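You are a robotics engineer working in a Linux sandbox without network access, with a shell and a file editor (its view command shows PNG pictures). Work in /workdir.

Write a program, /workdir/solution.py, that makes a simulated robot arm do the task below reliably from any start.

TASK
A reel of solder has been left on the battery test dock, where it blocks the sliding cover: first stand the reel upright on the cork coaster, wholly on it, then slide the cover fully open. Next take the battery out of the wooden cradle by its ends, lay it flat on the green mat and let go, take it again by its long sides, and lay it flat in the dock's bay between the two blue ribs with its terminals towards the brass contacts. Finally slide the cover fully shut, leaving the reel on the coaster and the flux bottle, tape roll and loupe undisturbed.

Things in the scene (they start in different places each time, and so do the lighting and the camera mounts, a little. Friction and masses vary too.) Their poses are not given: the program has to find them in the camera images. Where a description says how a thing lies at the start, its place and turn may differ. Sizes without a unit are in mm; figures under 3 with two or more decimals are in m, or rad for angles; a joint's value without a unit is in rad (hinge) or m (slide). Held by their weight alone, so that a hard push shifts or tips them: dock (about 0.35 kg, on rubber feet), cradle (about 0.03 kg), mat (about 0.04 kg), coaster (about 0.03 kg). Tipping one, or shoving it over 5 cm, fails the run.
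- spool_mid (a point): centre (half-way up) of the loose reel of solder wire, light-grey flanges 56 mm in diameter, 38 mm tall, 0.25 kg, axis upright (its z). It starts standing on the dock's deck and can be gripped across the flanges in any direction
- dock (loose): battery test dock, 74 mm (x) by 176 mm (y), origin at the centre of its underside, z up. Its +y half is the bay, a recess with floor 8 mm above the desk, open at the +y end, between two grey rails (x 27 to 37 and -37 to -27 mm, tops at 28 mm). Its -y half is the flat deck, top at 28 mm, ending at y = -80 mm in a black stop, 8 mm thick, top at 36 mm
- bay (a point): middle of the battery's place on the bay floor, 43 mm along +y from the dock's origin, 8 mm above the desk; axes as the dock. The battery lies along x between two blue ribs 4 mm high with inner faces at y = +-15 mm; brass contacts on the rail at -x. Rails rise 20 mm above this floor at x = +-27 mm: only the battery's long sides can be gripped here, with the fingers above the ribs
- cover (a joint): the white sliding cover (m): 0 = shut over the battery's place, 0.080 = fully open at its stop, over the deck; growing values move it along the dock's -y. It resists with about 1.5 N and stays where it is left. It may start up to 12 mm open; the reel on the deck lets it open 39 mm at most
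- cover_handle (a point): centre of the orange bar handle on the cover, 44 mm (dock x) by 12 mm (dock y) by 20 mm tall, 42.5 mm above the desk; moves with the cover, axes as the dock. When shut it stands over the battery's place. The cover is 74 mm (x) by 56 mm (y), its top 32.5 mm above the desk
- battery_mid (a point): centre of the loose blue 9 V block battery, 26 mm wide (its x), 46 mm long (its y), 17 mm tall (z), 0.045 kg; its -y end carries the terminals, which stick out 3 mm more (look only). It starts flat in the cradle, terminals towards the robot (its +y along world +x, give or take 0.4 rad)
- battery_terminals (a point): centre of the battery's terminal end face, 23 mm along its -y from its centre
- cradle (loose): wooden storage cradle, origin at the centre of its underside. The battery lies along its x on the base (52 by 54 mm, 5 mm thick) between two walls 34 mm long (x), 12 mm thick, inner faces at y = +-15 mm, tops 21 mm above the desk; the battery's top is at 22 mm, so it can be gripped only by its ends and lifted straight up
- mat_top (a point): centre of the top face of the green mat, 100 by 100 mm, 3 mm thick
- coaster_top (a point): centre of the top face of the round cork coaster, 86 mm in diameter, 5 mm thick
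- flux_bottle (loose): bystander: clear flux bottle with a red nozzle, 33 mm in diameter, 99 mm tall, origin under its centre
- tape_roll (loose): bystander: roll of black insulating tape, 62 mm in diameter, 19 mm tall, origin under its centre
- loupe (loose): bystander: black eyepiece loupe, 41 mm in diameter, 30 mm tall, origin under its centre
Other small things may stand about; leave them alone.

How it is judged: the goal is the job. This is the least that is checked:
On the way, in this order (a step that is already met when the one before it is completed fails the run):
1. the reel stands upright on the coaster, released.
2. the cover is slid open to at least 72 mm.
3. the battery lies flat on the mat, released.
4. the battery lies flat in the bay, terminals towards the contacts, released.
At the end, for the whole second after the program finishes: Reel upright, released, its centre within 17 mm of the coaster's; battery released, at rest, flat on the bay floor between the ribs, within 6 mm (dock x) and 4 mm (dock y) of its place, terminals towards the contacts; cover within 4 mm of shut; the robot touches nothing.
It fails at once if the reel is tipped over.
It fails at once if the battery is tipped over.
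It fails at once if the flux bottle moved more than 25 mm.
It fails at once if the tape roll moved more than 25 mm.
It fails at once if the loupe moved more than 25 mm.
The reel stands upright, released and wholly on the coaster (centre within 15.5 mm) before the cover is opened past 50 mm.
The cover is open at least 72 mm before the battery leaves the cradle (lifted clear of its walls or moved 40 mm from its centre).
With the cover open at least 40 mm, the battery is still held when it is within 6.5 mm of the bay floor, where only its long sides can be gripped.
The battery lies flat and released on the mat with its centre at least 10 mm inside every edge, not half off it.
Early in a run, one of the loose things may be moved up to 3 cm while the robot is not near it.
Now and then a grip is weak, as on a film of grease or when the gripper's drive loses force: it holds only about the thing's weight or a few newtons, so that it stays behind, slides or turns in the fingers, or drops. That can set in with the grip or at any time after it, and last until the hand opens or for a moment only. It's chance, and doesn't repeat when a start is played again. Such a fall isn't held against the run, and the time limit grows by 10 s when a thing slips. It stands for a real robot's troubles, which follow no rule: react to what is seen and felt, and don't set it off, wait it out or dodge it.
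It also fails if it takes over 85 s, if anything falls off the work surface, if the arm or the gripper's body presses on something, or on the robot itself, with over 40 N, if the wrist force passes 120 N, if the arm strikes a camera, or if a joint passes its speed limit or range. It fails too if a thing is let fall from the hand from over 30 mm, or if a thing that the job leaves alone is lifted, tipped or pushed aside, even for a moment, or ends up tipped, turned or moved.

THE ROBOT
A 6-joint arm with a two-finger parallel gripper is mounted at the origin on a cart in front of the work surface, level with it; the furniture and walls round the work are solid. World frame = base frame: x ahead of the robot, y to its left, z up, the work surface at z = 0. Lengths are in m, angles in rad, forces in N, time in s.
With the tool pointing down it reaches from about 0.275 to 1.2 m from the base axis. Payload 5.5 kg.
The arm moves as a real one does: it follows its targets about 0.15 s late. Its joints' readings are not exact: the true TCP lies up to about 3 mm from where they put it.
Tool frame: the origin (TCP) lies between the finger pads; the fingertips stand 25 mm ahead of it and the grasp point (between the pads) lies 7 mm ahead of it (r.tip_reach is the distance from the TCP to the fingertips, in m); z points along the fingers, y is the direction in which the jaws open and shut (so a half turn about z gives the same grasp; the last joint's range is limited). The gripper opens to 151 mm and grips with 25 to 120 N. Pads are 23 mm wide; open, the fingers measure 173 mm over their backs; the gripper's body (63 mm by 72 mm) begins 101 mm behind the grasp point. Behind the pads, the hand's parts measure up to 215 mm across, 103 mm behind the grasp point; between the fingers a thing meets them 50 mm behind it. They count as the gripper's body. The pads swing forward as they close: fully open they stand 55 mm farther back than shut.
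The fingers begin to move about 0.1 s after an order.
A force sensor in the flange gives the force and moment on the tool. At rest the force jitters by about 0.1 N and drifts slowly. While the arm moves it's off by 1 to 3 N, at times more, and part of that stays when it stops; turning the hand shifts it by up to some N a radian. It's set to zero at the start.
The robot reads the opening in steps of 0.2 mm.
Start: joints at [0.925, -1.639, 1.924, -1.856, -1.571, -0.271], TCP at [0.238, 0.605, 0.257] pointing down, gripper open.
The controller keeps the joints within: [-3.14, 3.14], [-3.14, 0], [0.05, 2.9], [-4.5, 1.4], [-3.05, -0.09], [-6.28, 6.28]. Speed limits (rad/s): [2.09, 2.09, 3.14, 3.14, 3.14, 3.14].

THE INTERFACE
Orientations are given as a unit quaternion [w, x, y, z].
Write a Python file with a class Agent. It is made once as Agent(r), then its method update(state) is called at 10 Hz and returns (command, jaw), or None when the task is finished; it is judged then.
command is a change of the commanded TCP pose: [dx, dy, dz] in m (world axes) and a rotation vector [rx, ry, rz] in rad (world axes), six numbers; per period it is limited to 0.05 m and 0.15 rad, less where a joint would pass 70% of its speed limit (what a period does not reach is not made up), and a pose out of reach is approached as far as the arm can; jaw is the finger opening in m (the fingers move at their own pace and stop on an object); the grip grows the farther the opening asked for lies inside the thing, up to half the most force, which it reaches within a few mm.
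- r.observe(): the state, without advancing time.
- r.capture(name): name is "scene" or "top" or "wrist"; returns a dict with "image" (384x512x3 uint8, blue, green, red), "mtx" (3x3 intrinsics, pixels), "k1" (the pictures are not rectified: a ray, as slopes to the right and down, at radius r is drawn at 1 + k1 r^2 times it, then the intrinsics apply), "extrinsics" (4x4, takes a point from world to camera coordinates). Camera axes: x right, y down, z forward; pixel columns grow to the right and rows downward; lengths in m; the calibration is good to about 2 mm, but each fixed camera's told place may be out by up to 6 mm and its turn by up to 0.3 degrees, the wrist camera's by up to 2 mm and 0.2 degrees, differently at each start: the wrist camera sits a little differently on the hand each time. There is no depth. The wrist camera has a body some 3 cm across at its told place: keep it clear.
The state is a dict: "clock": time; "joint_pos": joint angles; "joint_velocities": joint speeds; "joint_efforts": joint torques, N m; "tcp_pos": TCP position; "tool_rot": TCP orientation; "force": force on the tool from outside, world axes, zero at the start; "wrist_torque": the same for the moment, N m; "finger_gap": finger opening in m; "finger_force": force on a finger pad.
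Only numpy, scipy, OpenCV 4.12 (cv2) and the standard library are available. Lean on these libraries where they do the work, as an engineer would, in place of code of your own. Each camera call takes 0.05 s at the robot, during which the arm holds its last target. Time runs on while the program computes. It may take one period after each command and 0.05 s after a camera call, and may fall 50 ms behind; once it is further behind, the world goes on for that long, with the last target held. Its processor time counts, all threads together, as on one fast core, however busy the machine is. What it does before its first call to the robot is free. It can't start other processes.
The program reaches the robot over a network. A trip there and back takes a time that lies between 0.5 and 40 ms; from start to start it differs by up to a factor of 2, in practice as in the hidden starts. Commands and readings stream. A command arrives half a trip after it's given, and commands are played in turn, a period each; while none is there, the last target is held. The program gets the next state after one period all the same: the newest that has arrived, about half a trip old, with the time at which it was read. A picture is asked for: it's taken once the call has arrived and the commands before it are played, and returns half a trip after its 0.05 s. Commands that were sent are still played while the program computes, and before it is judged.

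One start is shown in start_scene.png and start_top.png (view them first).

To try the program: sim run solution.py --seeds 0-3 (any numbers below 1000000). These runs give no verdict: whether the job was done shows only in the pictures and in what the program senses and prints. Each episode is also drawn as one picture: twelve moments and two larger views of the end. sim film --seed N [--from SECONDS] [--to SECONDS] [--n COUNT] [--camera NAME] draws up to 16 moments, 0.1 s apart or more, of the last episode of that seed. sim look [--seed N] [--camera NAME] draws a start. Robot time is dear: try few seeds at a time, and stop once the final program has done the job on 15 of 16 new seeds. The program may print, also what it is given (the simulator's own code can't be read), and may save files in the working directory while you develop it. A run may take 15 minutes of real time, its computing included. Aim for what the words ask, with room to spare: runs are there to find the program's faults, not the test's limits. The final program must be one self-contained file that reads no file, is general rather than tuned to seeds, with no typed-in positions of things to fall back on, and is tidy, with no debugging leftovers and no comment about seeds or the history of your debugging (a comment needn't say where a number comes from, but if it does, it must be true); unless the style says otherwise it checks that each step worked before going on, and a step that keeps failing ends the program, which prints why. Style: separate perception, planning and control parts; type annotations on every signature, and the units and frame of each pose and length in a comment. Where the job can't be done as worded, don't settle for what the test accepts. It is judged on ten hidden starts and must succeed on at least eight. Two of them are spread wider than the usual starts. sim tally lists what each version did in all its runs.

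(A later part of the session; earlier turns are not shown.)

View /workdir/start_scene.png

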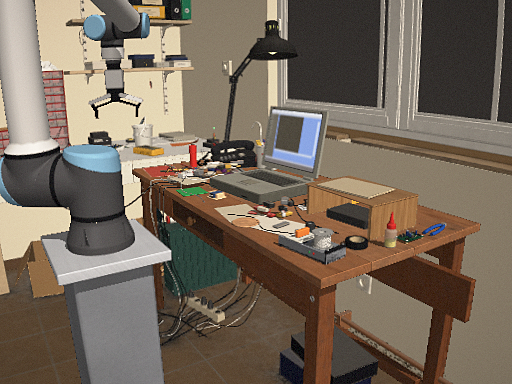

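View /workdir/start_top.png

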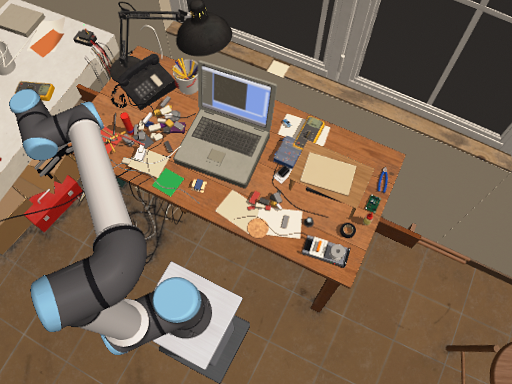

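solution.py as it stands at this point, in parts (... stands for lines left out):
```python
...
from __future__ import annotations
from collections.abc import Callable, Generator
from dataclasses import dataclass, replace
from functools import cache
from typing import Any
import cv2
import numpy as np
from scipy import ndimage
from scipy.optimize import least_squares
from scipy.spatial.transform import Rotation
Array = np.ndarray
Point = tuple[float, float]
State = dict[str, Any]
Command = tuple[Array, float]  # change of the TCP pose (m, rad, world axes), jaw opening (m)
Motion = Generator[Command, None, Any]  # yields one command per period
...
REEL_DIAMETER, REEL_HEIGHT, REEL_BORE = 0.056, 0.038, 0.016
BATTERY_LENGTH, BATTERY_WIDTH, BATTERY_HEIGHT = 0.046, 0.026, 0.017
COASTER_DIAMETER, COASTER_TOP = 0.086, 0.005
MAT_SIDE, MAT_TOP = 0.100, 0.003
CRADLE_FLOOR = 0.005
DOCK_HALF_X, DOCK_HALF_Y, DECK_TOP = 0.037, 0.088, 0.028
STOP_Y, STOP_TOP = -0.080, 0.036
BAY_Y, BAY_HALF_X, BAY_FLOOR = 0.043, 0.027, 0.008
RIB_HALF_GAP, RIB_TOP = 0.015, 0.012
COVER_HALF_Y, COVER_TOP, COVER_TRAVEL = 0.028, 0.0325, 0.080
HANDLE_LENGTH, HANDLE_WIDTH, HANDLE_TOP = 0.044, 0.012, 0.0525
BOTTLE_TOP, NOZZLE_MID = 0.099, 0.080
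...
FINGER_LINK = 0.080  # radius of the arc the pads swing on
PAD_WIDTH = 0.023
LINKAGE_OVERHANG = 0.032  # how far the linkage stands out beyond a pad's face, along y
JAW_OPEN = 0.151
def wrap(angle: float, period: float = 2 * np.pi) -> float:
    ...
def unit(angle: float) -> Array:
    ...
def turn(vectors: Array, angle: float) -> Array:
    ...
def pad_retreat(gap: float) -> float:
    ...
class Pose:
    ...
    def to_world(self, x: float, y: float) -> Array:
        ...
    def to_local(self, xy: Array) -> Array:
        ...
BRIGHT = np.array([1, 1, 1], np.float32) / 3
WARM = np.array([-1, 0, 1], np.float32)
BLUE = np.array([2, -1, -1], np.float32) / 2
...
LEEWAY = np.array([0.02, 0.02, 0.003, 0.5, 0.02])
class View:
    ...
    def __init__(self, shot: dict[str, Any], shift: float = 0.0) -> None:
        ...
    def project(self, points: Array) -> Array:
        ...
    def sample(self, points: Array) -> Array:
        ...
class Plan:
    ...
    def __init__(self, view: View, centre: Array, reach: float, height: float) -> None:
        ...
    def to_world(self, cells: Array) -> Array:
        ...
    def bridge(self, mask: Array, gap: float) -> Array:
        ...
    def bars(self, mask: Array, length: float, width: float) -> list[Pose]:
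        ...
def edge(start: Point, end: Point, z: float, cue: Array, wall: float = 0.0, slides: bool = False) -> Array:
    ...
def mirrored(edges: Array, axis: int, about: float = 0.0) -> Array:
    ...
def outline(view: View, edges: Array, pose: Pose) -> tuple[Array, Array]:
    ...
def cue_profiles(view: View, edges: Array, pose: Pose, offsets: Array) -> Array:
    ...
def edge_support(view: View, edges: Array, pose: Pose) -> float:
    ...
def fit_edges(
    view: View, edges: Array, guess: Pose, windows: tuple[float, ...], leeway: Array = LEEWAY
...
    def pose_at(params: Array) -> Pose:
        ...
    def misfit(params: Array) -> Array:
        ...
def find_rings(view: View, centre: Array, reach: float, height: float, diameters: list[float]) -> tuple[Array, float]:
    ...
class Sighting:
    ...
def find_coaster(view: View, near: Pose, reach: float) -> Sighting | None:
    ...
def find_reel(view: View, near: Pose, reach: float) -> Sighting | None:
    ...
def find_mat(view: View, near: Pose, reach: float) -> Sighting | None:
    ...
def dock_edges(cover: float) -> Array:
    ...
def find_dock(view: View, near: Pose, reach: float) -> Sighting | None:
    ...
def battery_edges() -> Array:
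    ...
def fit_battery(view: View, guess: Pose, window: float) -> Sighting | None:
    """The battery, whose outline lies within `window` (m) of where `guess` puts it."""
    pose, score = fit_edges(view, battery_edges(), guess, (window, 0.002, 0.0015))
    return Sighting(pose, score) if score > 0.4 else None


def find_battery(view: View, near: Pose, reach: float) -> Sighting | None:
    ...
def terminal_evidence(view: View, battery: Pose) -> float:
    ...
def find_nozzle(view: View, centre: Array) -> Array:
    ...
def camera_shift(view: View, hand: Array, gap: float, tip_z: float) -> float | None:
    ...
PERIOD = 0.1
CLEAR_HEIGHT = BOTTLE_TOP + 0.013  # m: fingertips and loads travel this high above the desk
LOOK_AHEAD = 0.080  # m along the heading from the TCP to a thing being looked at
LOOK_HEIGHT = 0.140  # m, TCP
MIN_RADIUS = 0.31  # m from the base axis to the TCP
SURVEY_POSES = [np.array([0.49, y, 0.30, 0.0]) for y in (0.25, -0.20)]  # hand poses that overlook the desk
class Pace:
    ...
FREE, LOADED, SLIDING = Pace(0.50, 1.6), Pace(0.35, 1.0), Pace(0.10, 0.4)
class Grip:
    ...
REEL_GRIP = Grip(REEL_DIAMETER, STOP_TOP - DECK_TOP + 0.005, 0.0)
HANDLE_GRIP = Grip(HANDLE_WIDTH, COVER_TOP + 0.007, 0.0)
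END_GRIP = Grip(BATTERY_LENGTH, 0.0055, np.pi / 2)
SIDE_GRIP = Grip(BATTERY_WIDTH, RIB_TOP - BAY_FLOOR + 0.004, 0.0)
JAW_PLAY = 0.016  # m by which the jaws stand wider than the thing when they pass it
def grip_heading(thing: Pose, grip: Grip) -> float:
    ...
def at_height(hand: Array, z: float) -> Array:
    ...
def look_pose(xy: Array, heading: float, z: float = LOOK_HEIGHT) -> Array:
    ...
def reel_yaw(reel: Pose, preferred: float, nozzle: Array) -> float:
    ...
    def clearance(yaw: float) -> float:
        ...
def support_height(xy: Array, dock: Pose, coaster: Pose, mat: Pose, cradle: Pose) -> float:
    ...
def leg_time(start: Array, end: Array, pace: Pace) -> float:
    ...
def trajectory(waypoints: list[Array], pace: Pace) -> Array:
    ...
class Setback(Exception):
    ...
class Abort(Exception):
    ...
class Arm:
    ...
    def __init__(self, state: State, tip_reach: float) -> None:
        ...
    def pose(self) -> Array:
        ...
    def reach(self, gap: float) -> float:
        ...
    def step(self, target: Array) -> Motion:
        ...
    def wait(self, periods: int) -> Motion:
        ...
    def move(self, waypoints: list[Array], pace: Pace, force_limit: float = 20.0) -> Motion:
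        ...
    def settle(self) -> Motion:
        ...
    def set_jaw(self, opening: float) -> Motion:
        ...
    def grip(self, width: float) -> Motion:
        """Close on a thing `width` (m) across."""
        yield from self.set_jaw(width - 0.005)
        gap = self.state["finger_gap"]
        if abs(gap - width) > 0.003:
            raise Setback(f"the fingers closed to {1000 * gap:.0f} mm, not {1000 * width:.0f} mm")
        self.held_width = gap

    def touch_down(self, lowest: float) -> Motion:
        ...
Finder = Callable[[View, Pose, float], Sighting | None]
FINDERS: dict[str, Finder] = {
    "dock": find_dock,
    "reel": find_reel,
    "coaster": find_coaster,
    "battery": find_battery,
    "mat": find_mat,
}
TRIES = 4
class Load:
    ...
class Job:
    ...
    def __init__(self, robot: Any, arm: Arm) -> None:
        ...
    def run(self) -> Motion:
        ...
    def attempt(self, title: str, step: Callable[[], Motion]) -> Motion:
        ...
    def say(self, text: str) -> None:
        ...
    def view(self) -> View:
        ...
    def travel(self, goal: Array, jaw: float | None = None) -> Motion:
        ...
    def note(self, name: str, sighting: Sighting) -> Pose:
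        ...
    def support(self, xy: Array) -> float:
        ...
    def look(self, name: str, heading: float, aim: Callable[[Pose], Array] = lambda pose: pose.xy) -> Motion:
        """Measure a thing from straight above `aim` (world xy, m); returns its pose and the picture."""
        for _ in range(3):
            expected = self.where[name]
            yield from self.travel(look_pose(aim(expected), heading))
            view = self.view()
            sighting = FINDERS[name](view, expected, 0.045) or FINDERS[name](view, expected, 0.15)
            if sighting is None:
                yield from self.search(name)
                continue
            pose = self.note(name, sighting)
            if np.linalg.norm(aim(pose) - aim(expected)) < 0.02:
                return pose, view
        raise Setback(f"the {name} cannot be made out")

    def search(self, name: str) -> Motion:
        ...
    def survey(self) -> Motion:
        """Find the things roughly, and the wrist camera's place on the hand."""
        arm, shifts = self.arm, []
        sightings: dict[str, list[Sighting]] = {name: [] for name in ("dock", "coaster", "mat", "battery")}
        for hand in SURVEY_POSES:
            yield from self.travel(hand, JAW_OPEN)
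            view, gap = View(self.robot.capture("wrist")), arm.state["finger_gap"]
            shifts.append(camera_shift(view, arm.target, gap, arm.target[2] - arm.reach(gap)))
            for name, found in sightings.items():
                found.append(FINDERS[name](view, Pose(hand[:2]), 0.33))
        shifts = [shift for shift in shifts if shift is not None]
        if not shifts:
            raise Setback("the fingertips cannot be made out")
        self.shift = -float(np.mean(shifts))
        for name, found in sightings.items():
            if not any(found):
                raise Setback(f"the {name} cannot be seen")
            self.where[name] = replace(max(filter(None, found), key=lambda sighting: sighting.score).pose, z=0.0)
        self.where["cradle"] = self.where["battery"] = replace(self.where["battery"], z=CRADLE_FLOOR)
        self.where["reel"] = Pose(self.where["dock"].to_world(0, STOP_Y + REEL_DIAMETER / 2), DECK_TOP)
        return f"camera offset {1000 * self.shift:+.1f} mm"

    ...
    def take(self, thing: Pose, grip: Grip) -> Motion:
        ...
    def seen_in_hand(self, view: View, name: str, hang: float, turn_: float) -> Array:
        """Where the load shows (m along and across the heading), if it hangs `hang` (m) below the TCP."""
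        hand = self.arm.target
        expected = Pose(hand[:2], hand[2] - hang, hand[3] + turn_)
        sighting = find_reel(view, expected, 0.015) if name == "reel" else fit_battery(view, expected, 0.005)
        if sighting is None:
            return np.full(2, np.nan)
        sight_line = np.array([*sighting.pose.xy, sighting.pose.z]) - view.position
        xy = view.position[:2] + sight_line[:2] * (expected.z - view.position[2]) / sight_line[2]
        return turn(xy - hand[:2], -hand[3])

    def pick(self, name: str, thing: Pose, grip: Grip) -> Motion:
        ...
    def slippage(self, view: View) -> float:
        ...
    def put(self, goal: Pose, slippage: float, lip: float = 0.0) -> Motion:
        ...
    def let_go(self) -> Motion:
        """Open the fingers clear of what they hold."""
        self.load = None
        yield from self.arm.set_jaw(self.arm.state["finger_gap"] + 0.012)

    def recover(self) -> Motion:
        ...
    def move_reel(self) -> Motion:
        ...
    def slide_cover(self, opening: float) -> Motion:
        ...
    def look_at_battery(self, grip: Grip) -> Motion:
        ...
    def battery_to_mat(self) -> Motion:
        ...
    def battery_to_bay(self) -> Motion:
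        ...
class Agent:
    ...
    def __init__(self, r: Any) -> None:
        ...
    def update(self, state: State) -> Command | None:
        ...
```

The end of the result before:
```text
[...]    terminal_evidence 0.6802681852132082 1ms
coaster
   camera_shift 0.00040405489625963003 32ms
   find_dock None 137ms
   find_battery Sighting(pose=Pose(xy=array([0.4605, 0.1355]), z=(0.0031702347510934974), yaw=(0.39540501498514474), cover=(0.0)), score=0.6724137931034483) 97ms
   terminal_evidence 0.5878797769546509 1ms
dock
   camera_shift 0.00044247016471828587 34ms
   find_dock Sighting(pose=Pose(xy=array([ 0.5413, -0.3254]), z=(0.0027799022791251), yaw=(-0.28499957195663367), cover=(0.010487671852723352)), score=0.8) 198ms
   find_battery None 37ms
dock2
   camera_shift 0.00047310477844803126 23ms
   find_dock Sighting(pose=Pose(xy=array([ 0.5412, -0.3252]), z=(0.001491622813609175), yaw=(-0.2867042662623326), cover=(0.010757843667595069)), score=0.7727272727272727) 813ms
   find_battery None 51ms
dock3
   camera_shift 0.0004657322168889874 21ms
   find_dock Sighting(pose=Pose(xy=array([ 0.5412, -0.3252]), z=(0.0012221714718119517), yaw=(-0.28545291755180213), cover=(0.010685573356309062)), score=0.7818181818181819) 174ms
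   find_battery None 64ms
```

```bash
cd /workdir; python3 - <<'E'
s=open('solution.py').read()
s=s.replace("guess, (window, 0.002, 0.0015))","guess, (window, 0.002, 0.0015), LEEWAY * [1, 1, 0, 1, 0])")
a=s.index("        if sighting is None:\n            return np.full(2"); b=s.index("    def pick(")
s=s[:a]+"        return turn(sighting.pose.xy - hand[:2], -hand[3]) if sighting else np.full(2, np.nan)\n\n"+s[b:]
open('solution.py','w').write(s)
E
cat > d/tail.py <<'E'

# ---- development wrapper ----
import pickle as _pk, time as _t
_A=Agent
class _R:
    def __init__(s,r,a): s.r=r; s.a=a; s.tip_reach=r.tip_reach
    def observe(s): return s.r.observe()
    def capture(s,n):
        c=s.r.capture(n); s.a.im.append(dict(shot=c,st=s.a.arm.state,target=s.a.arm.target.copy(),calls=[])); return c
_cur=[]
def _wrap(f):
    def g(v,*a):
        t=_t.process_time(); r=f(v,*a); _cur[0].im[-1]['calls'].append((f.__name__,repr(a),repr(r),_t.process_time()-t)); return r
    return g
for _k in FINDERS: FINDERS[_k]=_wrap(FINDERS[_k])
find_reel=FINDERS['reel']; find_coaster=FINDERS['coaster']; fit_battery=_wrap(fit_battery); terminal_evidence=_wrap(terminal_evidence); camera_shift=_wrap(camera_shift)
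class Agent(_A):
    def __init__(s,r):
        s.im=[]; s.log=[]; _cur[:]=[s]; super().__init__(_R(r,s))
    def update(s,st):
        c=None
        try:
            c=super().update(st); s.log.append((st,s.arm.target.copy(),s.arm.jaw)); return c
        finally:
            if c is None:
                n='d/run_%d.pkl'%(_t.time()%1e6); _pk.dump((s.im,s.log),open(n,'wb')); print(n)
E
cat > dev.sh <<'E'
cd /workdir; cat solution.py d/tail.py > dev.py; sim run dev.py --seeds $1
E
time sh dev.sh 0
```

```text
seed 0: ran (31.57 s, 1.16 s of it while the program computed)
  peaks (forces smoothed over 0.04 s; joint_speed as a share of its limit): {'wrist_N': 16.67, 'joint_speed': 0.48}
  printed:
      4.3 s  done: find the things (camera offset -0.7 mm)
     15.6 s  done: stand the reel on the coaster (1.6 mm off centre)
     19.2 s  setback: open the cover: the fingers closed to 8 mm, not 12 mm
     22.9 s  setback: open the cover: the fingers closed to 8 mm, not 12 mm
     26.6 s  setback: open the cover: the fingers closed to 8 mm, not 12 mm
     30.2 s  setback: open the cover: the fingers closed to 8 mm, not 12 mm
     30.2 s  stopped: could not open the cover in 4 tries
    d/run_217337.pkl
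seed 0 drawn, picture: /workdir/pics/film_3_0.png
1 run

real	2m43.933s
user	0m0.055s
sys	0m0.035s
```

View /workdir/pics/film_3_0.png

```bash
cd /workdir/d; cat > sh.py <<'E'
import pickle,sys,re,numpy as np,cv2
np.set_printoptions(precision=4,suppress=True,linewidth=200)
im,log=pickle.load(open(sys.argv[1],'rb'))
def cl(s): 
    s=re.sub(r'np.float64|Sighting|pose=|Pose|array','',s); return re.sub(r'(\.\d{4})\d+',r'\1',s)
if len(sys.argv)>2:
    for st,t,j in log:
        if float(sys.argv[2])<=st['clock']<=float(sys.argv[3]): print('%.2f'%st['clock'],t,st['tcp_pos'],'jaw %.4f gap %.4f ff %.1f'%(j,st['finger_gap'],st['finger_force']),st['force'].round(1))
else:
    for i,m in enumerate(im):
        print(i,'%.1f'%m['st']['clock'],m['target'])
        for c in m['calls']: print('     ',c[0],cl(c[2]),'%.0fms'%(c[3]*1e3))
    I=[cv2.putText(m['shot']['image'][:300].copy(),str(i),(5,25),0,.9,(255,0,255),2) for i,m in enumerate(im)]
    while len(I)%4: I.append(I[0]*0)
    cv2.imwrite('m.png',np.vstack([np.hstack(I[i:i+4]) for i in range(0,len(I),4)]))
E
python3 sh.py run_217337.pkl; python3 sh.py run_217337.pkl 6.5 9;python3 sh.py run_217337.pkl 12 14.5;  python3 sh.py run_217337.pkl 18 19.6
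```

View /workdir/d/m.png

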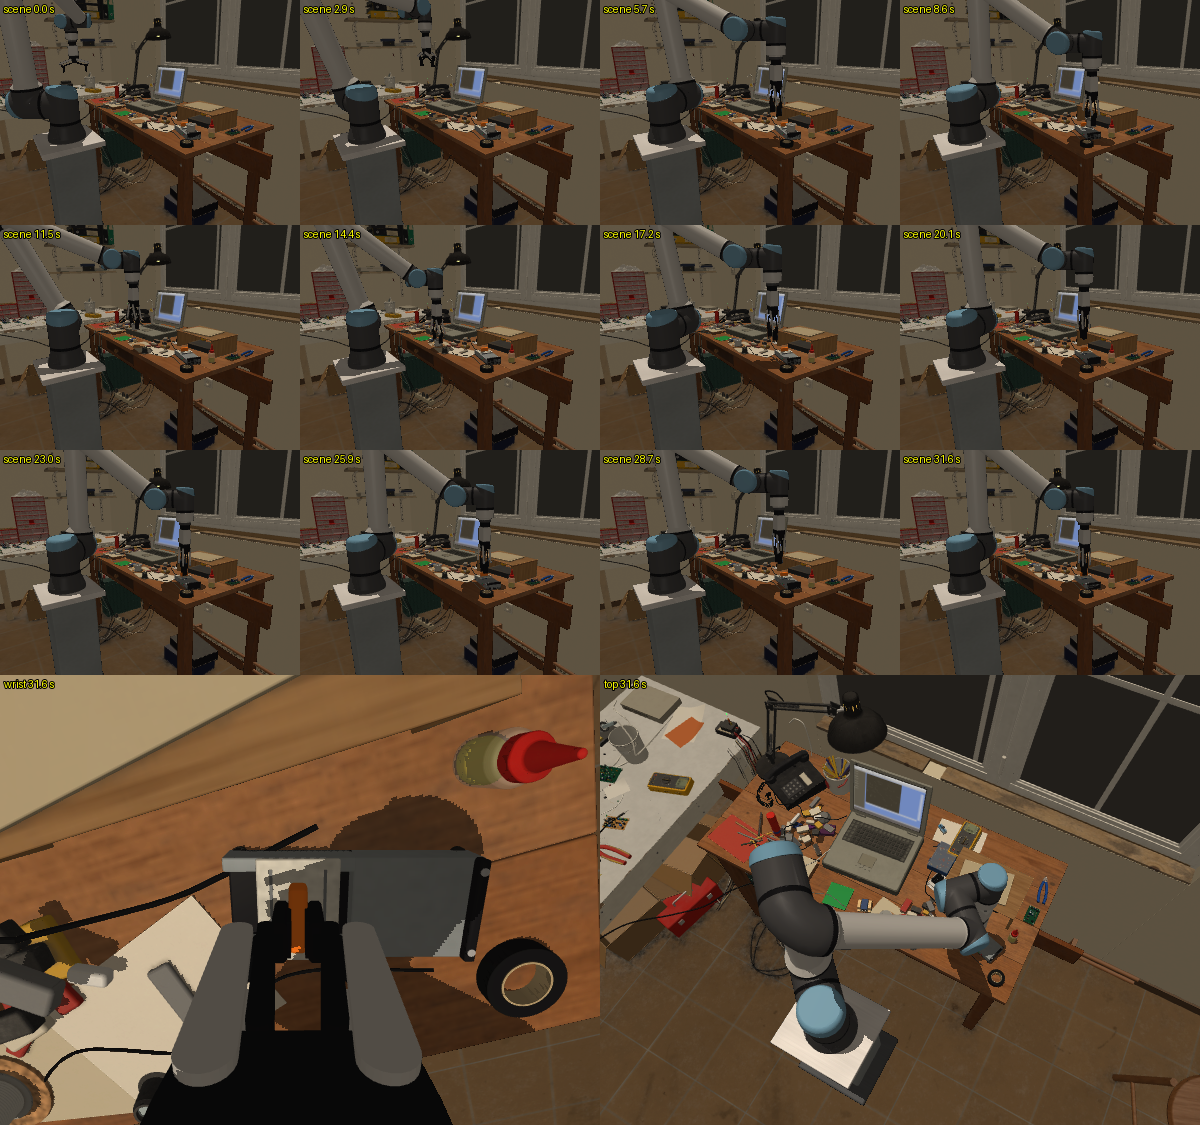

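```text
0 1.7 [0.49 0.25 0.3  0.  ]
      camera_shift 0.0006 20ms
      find_dock None 1590ms
      find_coaster ((xy=([0.4355, 0.0153 ]), z=0.0, yaw=0.0, cover=0.0), score=0.8204) 92ms
      find_mat ((xy=([0.4480, 0.2508]), z=0.0, yaw=0.0, cover=0.0), score=1.0152) 140ms
      fit_battery ((xy=([0.4583, 0.1327]), z=(0.0), yaw=(0.4008), cover=(0.0)), score=1.0) 16ms
      fit_battery None 12ms
      find_battery ((xy=([0.4583, 0.1327]), z=(0.0), yaw=(0.4008), cover=(0.0)), score=1.0) 80ms
1 4.3 [ 0.49 -0.2   0.3   0.  ]
      camera_shift 0.0007 12ms
      find_dock ((xy=([ 0.5411, -0.3239]), z=(0.0057), yaw=(-0.2862), cover=(0.0099)), score=0.8181) 708ms
      find_coaster ((xy=([0.4440, 0.0285]), z=0.0, yaw=0.0, cover=0.0), score=0.8609) 120ms
      find_mat None 40ms
      fit_battery ((xy=([0.4576, 0.1400]), z=(0.0), yaw=(0.4000), cover=(0.0)), score=0.6551) 12ms
      find_battery ((xy=([0.4576, 0.1400]), z=(0.0), yaw=(0.4000), cover=(0.0)), score=0.6551) 52ms
2 6.0 [ 0.4498 -0.3512  0.14   -0.2863]
      find_reel ((xy=([ 0.5330, -0.3644]), z=0.028, yaw=0.0, cover=0.0), score=0.7453) 16ms
3 8.1 [ 0.533  -0.3645  0.0609 -0.2863]
      find_reel ((xy=([ 0.5330, -0.3634]), z=(0.0280), yaw=(-0.2862), cover=0.0), score=0.7341) 19ms
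4 10.8 [0.364  0.0286 0.1449 0.    ]
      find_coaster ((xy=([0.4449 , 0.0283]), z=0.0, yaw=0.0, cover=0.0), score=0.8825) 12ms
      find_reel ((xy=([0.3632, 0.0297]), z=(0.1120), yaw=(0.0), cover=0.0), score=0.7538) 20ms
5 15.6 [0.3649 0.0283 0.14   0.    ]
      find_reel ((xy=([0.4448 , 0.0297]), z=0.005, yaw=0.0, cover=0.0), score=0.9519) 8ms
      find_coaster ((xy=([0.4449, 0.0281]), z=0.0, yaw=0.0, cover=0.0), score=0.8708) 16ms
6 17.1 [ 0.4645 -0.3013  0.14   -0.2863]
      find_dock ((xy=([ 0.5415, -0.3244]), z=(0.0022), yaw=(-0.2865), cover=(0.0104)), score=0.8787) 52ms
7 20.8 [ 0.4648 -0.3018  0.14   -0.2865]
      find_dock ((xy=([ 0.5416, -0.3243]), z=(0.0019), yaw=(-0.2861), cover=(0.0093)), score=0.8902) 68ms
8 24.5 [ 0.4649 -0.3017  0.14   -0.2862]
      find_dock ((xy=([ 0.5416, -0.3245]), z=(0.0025), yaw=(-0.2847), cover=(0.0081)), score=0.8841) 60ms
9 28.2 [ 0.4649 -0.3021  0.14   -0.2847]
      find_dock ((xy=([ 0.5418, -0.3242]), z=(0.0019), yaw=(-0.2846), cover=(0.0072)), score=0.8871) 69ms
6.59 [ 0.533  -0.3645  0.1183 -0.2863] [ 0.5016 -0.3598  0.1402] jaw 0.0720 gap 0.0720 ff 0.0 [  8.4 -11.9  -0.1]
6.69 [ 0.533  -0.3645  0.1007 -0.2863] [ 0.5189 -0.3627  0.1371] jaw 0.0720 gap 0.0720 ff 0.0 [ 11.7 -11.3   1.8]
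6.79 [ 0.533  -0.3645  0.0882 -0.2863] [ 0.5287 -0.3642  0.1274] jaw 0.0720 gap 0.0720 ff 0.0 [  9.2 -11.8   0.9]
6.89 [ 0.533  -0.3645  0.0859 -0.2863] [ 0.5321 -0.3646  0.1124] jaw 0.0720 gap 0.0720 ff 0.0 [  8.9 -11.7   1.5]
6.99 [ 0.533  -0.3645  0.0842 -0.2863] [ 0.5328 -0.3644  0.0979] jaw 0.0720 gap 0.0720 ff 0.0 [  8.8 -11.5  -1.2]
7.09 [ 0.533  -0.3645  0.0797 -0.2863] [ 0.5328 -0.3642  0.0895] jaw 0.0720 gap 0.0720 ff 0.0 [  7.9 -10.7  -0.3]
7.19 [ 0.533  -0.3645  0.0738 -0.2863] [ 0.5329 -0.3644  0.0858] jaw 0.0720 gap 0.0720 ff 0.0 [  8.6 -10.8   0.6]
7.29 [ 0.533  -0.3645  0.0679 -0.2863] [ 0.5331 -0.3645  0.0824] jaw 0.0720 gap 0.0720 ff 0.0 [  8.1 -11.4   0. ]
7.39 [ 0.533  -0.3645  0.0632 -0.2863] [ 0.5331 -0.3645  0.0776] jaw 0.0720 gap 0.0720 ff 0.0 [  8.3 -11.1   1.1]
7.49 [ 0.533  -0.3645  0.061  -0.2863] [ 0.5331 -0.3645  0.072 ] jaw 0.0720 gap 0.0720 ff 0.0 [  8.5 -10.8   0.7]
7.59 [ 0.533  -0.3645  0.0609 -0.2863] [ 0.533  -0.3645  0.0667] jaw 0.0720 gap 0.0720 ff 0.0 [  8.6 -11.   -0.6]
7.69 [ 0.533  -0.3645  0.0609 -0.2863] [ 0.533  -0.3644  0.063 ] jaw 0.0510 gap 0.0720 ff 0.0 [  8.5 -10.8  -0.2]
7.79 [ 0.533  -0.3645  0.0609 -0.2863] [ 0.533  -0.3644  0.0614] jaw 0.0510 gap 0.0720 ff 0.0 [  8.8 -10.7  -0.3]
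7.89 [ 0.533  -0.3645  0.0609 -0.2863] [ 0.533  -0.3644  0.0611] jaw 0.0510 gap 0.0618 ff 0.0 [  8.9 -11.   -0. ]
7.99 [ 0.533  -0.3645  0.0609 -0.2863] [ 0.5334 -0.3648  0.0616] jaw 0.0510 gap 0.0535 ff 61.6 [ 7.2 -9.8  8.5]
8.09 [ 0.533  -0.3645  0.0655 -0.2863] [ 0.5334 -0.3648  0.0616] jaw 0.0510 gap 0.0535 ff 61.7 [ 7.3 -9.5  9.4]
8.27 [ 0.533  -0.3645  0.0773 -0.2863] [ 0.5334 -0.3648  0.0616] jaw 0.0510 gap 0.0535 ff 61.9 [  8.9 -11.1   4. ]
8.37 [ 0.533  -0.3645  0.0936 -0.2863] [ 0.5328 -0.3642  0.0632] jaw 0.0510 gap 0.0535 ff 63.2 [  8.1 -12.   -4.1]
8.47 [ 0.533  -0.3645  0.1116 -0.2863] [ 0.5327 -0.3641  0.0703] jaw 0.0510 gap 0.0535 ff 63.2 [  8.  -11.6  -4.2]
8.57 [ 0.5329 -0.3642  0.1286 -0.2861] [ 0.5328 -0.3642  0.083 ] jaw 0.0510 gap 0.0535 ff 63.2 [  9.  -11.6  -4.3]
8.67 [ 0.5307 -0.359   0.1418 -0.2823] [ 0.5329 -0.3643  0.0992] jaw 0.0510 gap 0.0535 ff 63.2 [  8.3 -12.   -4. ]
8.77 [ 0.5259 -0.3478  0.1484 -0.2741] [ 0.5329 -0.3642  0.1162] jaw 0.0510 gap 0.0535 ff 63.2 [ 10.1 -12.1  -2.7]
8.87 [ 0.5188 -0.3313  0.1486 -0.2621] [ 0.5319 -0.3617  0.1315] jaw 0.0510 gap 0.0535 ff 63.2 [  8.3 -12.4  -2.6]
8.97 [ 0.5097 -0.3103  0.1484 -0.2468] [ 0.5288 -0.3543  0.1422] jaw 0.0510 gap 0.0535 ff 63.2 [  8.4 -14.   -0.3]
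12.05 [0.4449 0.0283 0.0704 0.    ] [0.4446 0.0284 0.0784] jaw 0.0510 gap 0.0535 ff 63.2 [ 8.1 -8.  -4.5]
12.15 [0.4449 0.0283 0.0657 0.    ] [0.4445 0.0285 0.0736] jaw 0.0510 gap 0.0535 ff 63.2 [ 8.9 -8.3 -2.9]
12.25 [0.4449 0.0283 0.0595 0.    ] [0.4447 0.0284 0.0714] jaw 0.0510 gap 0.0535 ff 63.2 [ 8.2 -7.6 -1.9]
12.35 [0.4449 0.0283 0.0529 0.    ] [0.4448 0.0284 0.0683] jaw 0.0510 gap 0.0535 ff 63.2 [ 8.4 -7.6 -1.8]
12.45 [0.4449 0.0283 0.047  0.    ] [0.4448 0.0283 0.0633] jaw 0.0510 gap 0.0535 ff 63.2 [ 7.5 -8.  -1.6]
12.55 [0.4449 0.0283 0.0431 0.    ] [0.4448 0.0284 0.0572] jaw 0.0510 gap 0.0535 ff 63.2 [ 8.3 -7.6 -1.7]
12.65 [0.4449 0.0283 0.0422 0.    ] [0.4447 0.0284 0.0511] jaw 0.0510 gap 0.0535 ff 63.2 [ 8.5 -8.  -2.4]
12.75 [0.4449 0.0283 0.0422 0.    ] [0.4447 0.0284 0.0461] jaw 0.0510 gap 0.0535 ff 63.2 [ 7.7 -8.2 -2.2]
12.85 [0.4449 0.0283 0.0416 0.    ] [0.4446 0.0284 0.0433] jaw 0.0510 gap 0.0535 ff 63.2 [ 8.2 -8.2 -2.5]
12.95 [0.4449 0.0283 0.041  0.    ] [0.4446 0.0284 0.0423] jaw 0.0510 gap 0.0535 ff 63.2 [ 8.3 -8.6 -2.2]
13.05 [0.4449 0.0283 0.0404 0.    ] [0.4447 0.0284 0.0418] jaw 0.0510 gap 0.0535 ff 63.2 [ 8.6 -8.6 -2.1]
13.15 [0.4449 0.0283 0.0398 0.    ] [0.4447 0.0284 0.0412] jaw 0.0510 gap 0.0535 ff 63.2 [ 8.8 -8.5 -2.2]
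13.25 [0.4449 0.0283 0.0392 0.    ] [0.4447 0.0284 0.0406] jaw 0.0510 gap 0.0535 ff 63.2 [ 8.4 -8.4 -2.2]
13.35 [0.4449 0.0283 0.0386 0.    ] [0.4447 0.0284 0.04  ] jaw 0.0510 gap 0.0535 ff 63.2 [ 8.2 -8.6 -2. ]
13.45 [0.4449 0.0283 0.038  0.    ] [0.4447 0.0284 0.0394] jaw 0.0510 gap 0.0535 ff 63.2 [ 7.7 -8.  -1.9]
13.55 [0.4449 0.0283 0.0374 0.    ] [0.4447 0.0284 0.0388] jaw 0.0510 gap 0.0535 ff 63.2 [ 7.8 -8.  -2.2]
13.65 [0.4449 0.0283 0.0368 0.    ] [0.4447 0.0284 0.0382] jaw 0.0510 gap 0.0535 ff 63.2 [ 7.9 -8.4 -2.4]
13.75 [0.4449 0.0283 0.0379 0.    ] [0.4448 0.0284 0.0377] jaw 0.0510 gap 0.0535 ff 64.1 [ 4.7 -7.4  8.5]
13.85 [0.4449 0.0283 0.0379 0.    ] [0.4453 0.0282 0.0376] jaw 0.0655 gap 0.0535 ff 64.9 [ 2.  -6.4 17.4]
13.95 [0.4449 0.0283 0.0379 0.    ] [0.4453 0.0282 0.0378] jaw 0.0655 gap 0.0535 ff 63.5 [ 8.7 -8.2  1. ]
14.05 [0.4449 0.0283 0.0379 0.    ] [0.4449 0.0283 0.0378] jaw 0.0655 gap 0.0637 ff 0.0 [ 7.9 -7.8  0.3]
14.15 [0.4449 0.0283 0.0451 0.    ] [0.4449 0.0283 0.0379] jaw 0.0655 gap 0.0655 ff 0.0 [ 8.1 -7.8  0.1]
14.25 [0.4449 0.0283 0.0631 0.    ] [0.4448 0.0283 0.0381] jaw 0.0655 gap 0.0655 ff 0.0 [ 8.2 -8.1 -0.7]
14.35 [0.4449 0.0283 0.0868 0.    ] [0.4447 0.0284 0.0416] jaw 0.0655 gap 0.0655 ff 0.0 [ 8.5 -8.1 -2.1]
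14.45 [0.4449 0.0283 0.111  0.    ] [0.4446 0.0284 0.0528] jaw 0.0655 gap 0.0655 ff 0.0 [ 8.  -7.9 -2.3]
18.01 [ 0.5507 -0.2932  0.0893 -0.2865] [ 0.5496 -0.2936  0.1149] jaw 0.0280 gap 0.0279 ff 0.0 [  8.5 -10.7  -0.5]
18.11 [ 0.5507 -0.2932  0.0875 -0.2865] [ 0.5504 -0.2932  0.1009] jaw 0.0280 gap 0.0279 ff 0.0 [  8.2 -11.2  -1.7]
18.21 [ 0.5507 -0.2932  0.083  -0.2865] [ 0.5504 -0.293   0.0927] jaw 0.0280 gap 0.0279 ff 0.0 [  7.4 -11.6  -1.3]
18.31 [ 0.5507 -0.2932  0.0772 -0.2865] [ 0.5506 -0.2931  0.0892] jaw 0.0280 gap 0.0279 ff 0.0 [  8.6 -11.8   0.4]
18.41 [ 0.5507 -0.2932  0.0712 -0.2865] [ 0.5508 -0.2932  0.0858] jaw 0.0280 gap 0.0279 ff 0.0 [  8.3 -11.5   0.9]
18.51 [ 0.5507 -0.2932  0.0665 -0.2865] [ 0.5508 -0.2932  0.0809] jaw 0.0280 gap 0.0279 ff 0.0 [  8.2 -11.2   0.4]
18.61 [ 0.5507 -0.2932  0.0643 -0.2865] [ 0.5508 -0.2932  0.0753] jaw 0.0280 gap 0.0279 ff 0.0 [  8.  -10.7  -0.4]
18.71 [ 0.5507 -0.2932  0.0643 -0.2865] [ 0.5507 -0.2932  0.0701] jaw 0.0280 gap 0.0279 ff 0.0 [  8.4 -11.   -0.1]
18.81 [ 0.5507 -0.2932  0.0643 -0.2865] [ 0.5507 -0.2931  0.0664] jaw 0.0070 gap 0.0279 ff 0.0 [  8.8 -10.4  -0.1]
18.91 [ 0.5507 -0.2932  0.0643 -0.2865] [ 0.5506 -0.2931  0.0648] jaw 0.0070 gap 0.0279 ff 0.0 [  9.1 -11.7  -0.1]
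19.01 [ 0.5507 -0.2932  0.0643 -0.2865] [ 0.5507 -0.2932  0.0644] jaw 0.0070 gap 0.0177 ff 0.0 [  8.7 -11.7  -0.3]
19.11 [ 0.5507 -0.2932  0.0643 -0.2865] [ 0.5508 -0.2935  0.0648] jaw 0.0070 gap 0.0085 ff 48.3 [ 1.7 -8.1 15.1]
19.21 [ 0.5507 -0.2932  0.0643 -0.2865] [ 0.5508 -0.2935  0.0648] jaw 0.0205 gap 0.0085 ff 48.4 [ 2.2 -8.5 13.7]
19.31 [ 0.5507 -0.2932  0.0643 -0.2865] [ 0.5508 -0.2935  0.0648] jaw 0.0205 gap 0.0085 ff 48.4 [ 2.3 -8.4 13.7]
19.41 [ 0.5507 -0.2932  0.0643 -0.2865] [ 0.5507 -0.2932  0.0644] jaw 0.0205 gap 0.0187 ff 0.0 [  8.5 -11.4  -0.2]
19.51 [ 0.5507 -0.2932  0.0713 -0.2865] [ 0.5507 -0.2932  0.0643] jaw 0.0205 gap 0.0204 ff 0.0 [  8.8 -11.5  -0.1]
```

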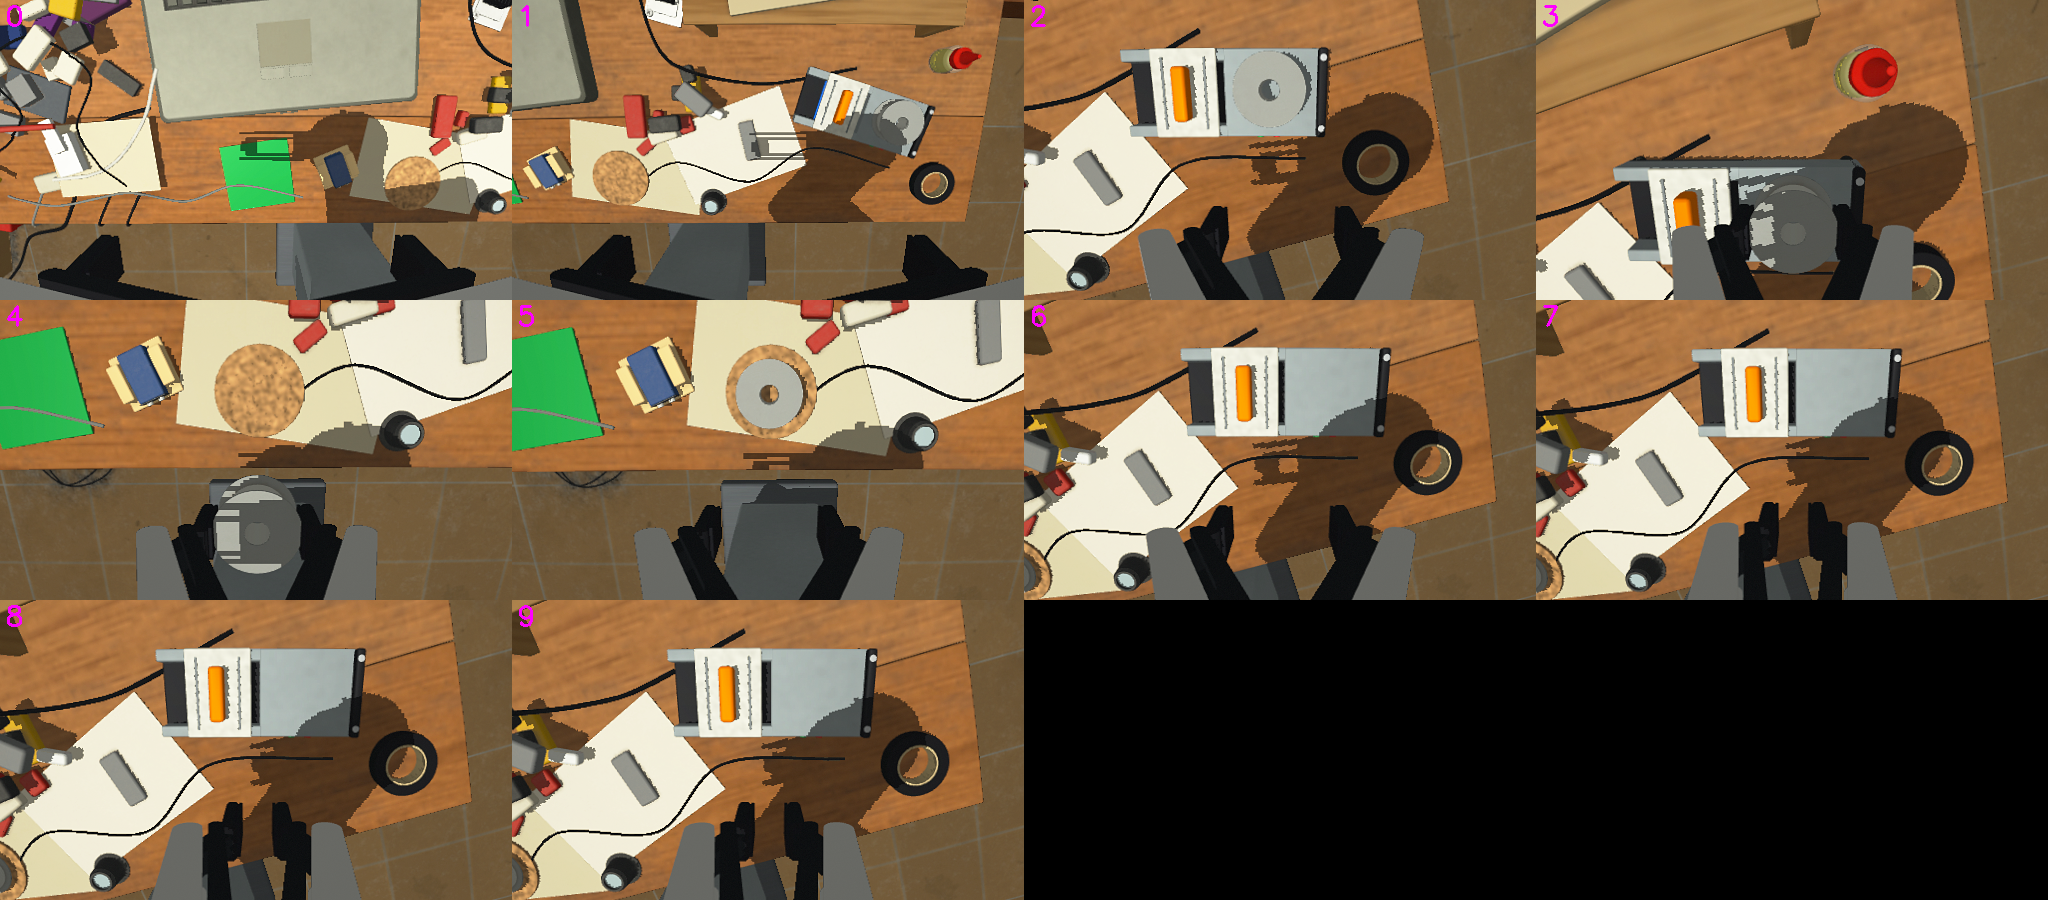

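```bash
cd /workdir; python3 - <<'E'
s=open('solution.py').read()
s=s.replace("self.shift = -float(np.mean(shifts))","self.shift = float(np.mean(shifts))")
s=s.replace("yield from self.set_jaw(width - 0.005)","yield from self.set_jaw(width - 0.009)")
s=s.replace("if abs(gap - width) > 0.003:","if not -0.006 < gap - width < 0.003:  # the pads give by about 3 mm")
s=s.replace("self.arm.state[\"finger_gap\"] + 0.012","self.arm.state[\"finger_gap\"] + 0.014")
open('solution.py','w').write(s)
E
time sh dev.sh 0,22
```

```text
seed 0: ran (57.22 s, 5.67 s of it while the program computed)
  peaks (forces smoothed over 0.04 s; joint_speed as a share of its limit): {'wrist_N': 23.55, 'joint_speed': 0.48}
  printed:
      8.8 s  done: find the things (camera offset +0.7 mm)
     19.9 s  done: stand the reel on the coaster (0.3 mm off centre)
     26.3 s  done: open the cover (79.3 mm open)
     39.0 s  done: lay the battery on the mat (2.3 mm from the spot aimed at)
     50.2 s  done: lay the battery in the bay (+0.3 mm along, +0.2 mm across)
     55.8 s  done: shut the cover (1.1 mm open)
    d/run_217708.pkl
seed 22: ran (42.73 s, 5.12 s of it while the program computed)
  peaks (forces smoothed over 0.04 s; joint_speed as a share of its limit): {'wrist_N': 18.03, 'joint_speed': 0.48}
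  printed:
      8.1 s  done: find the things (camera offset +0.7 mm)
     19.1 s  done: stand the reel on the coaster (0.2 mm off centre)
     25.6 s  setback: open the cover: the cover stands 72.0 mm open
     31.8 s  setback: open the cover: the cover stands 72.1 mm open
     36.4 s  setback: open the cover: the cover stands 69.5 mm open
     41.2 s  setback: open the cover: the cover stands 72.1 mm open
     41.2 s  stopped: could not open the cover in 4 tries
    d/run_217684.pkl
seed 0 drawn, picture: /workdir/pics/film_5_0.png
seed 22 drawn, picture: /workdir/pics/film_5_22.png
2 run

real	4m10.329s
user	0m0.069s
sys	0m0.201s
```

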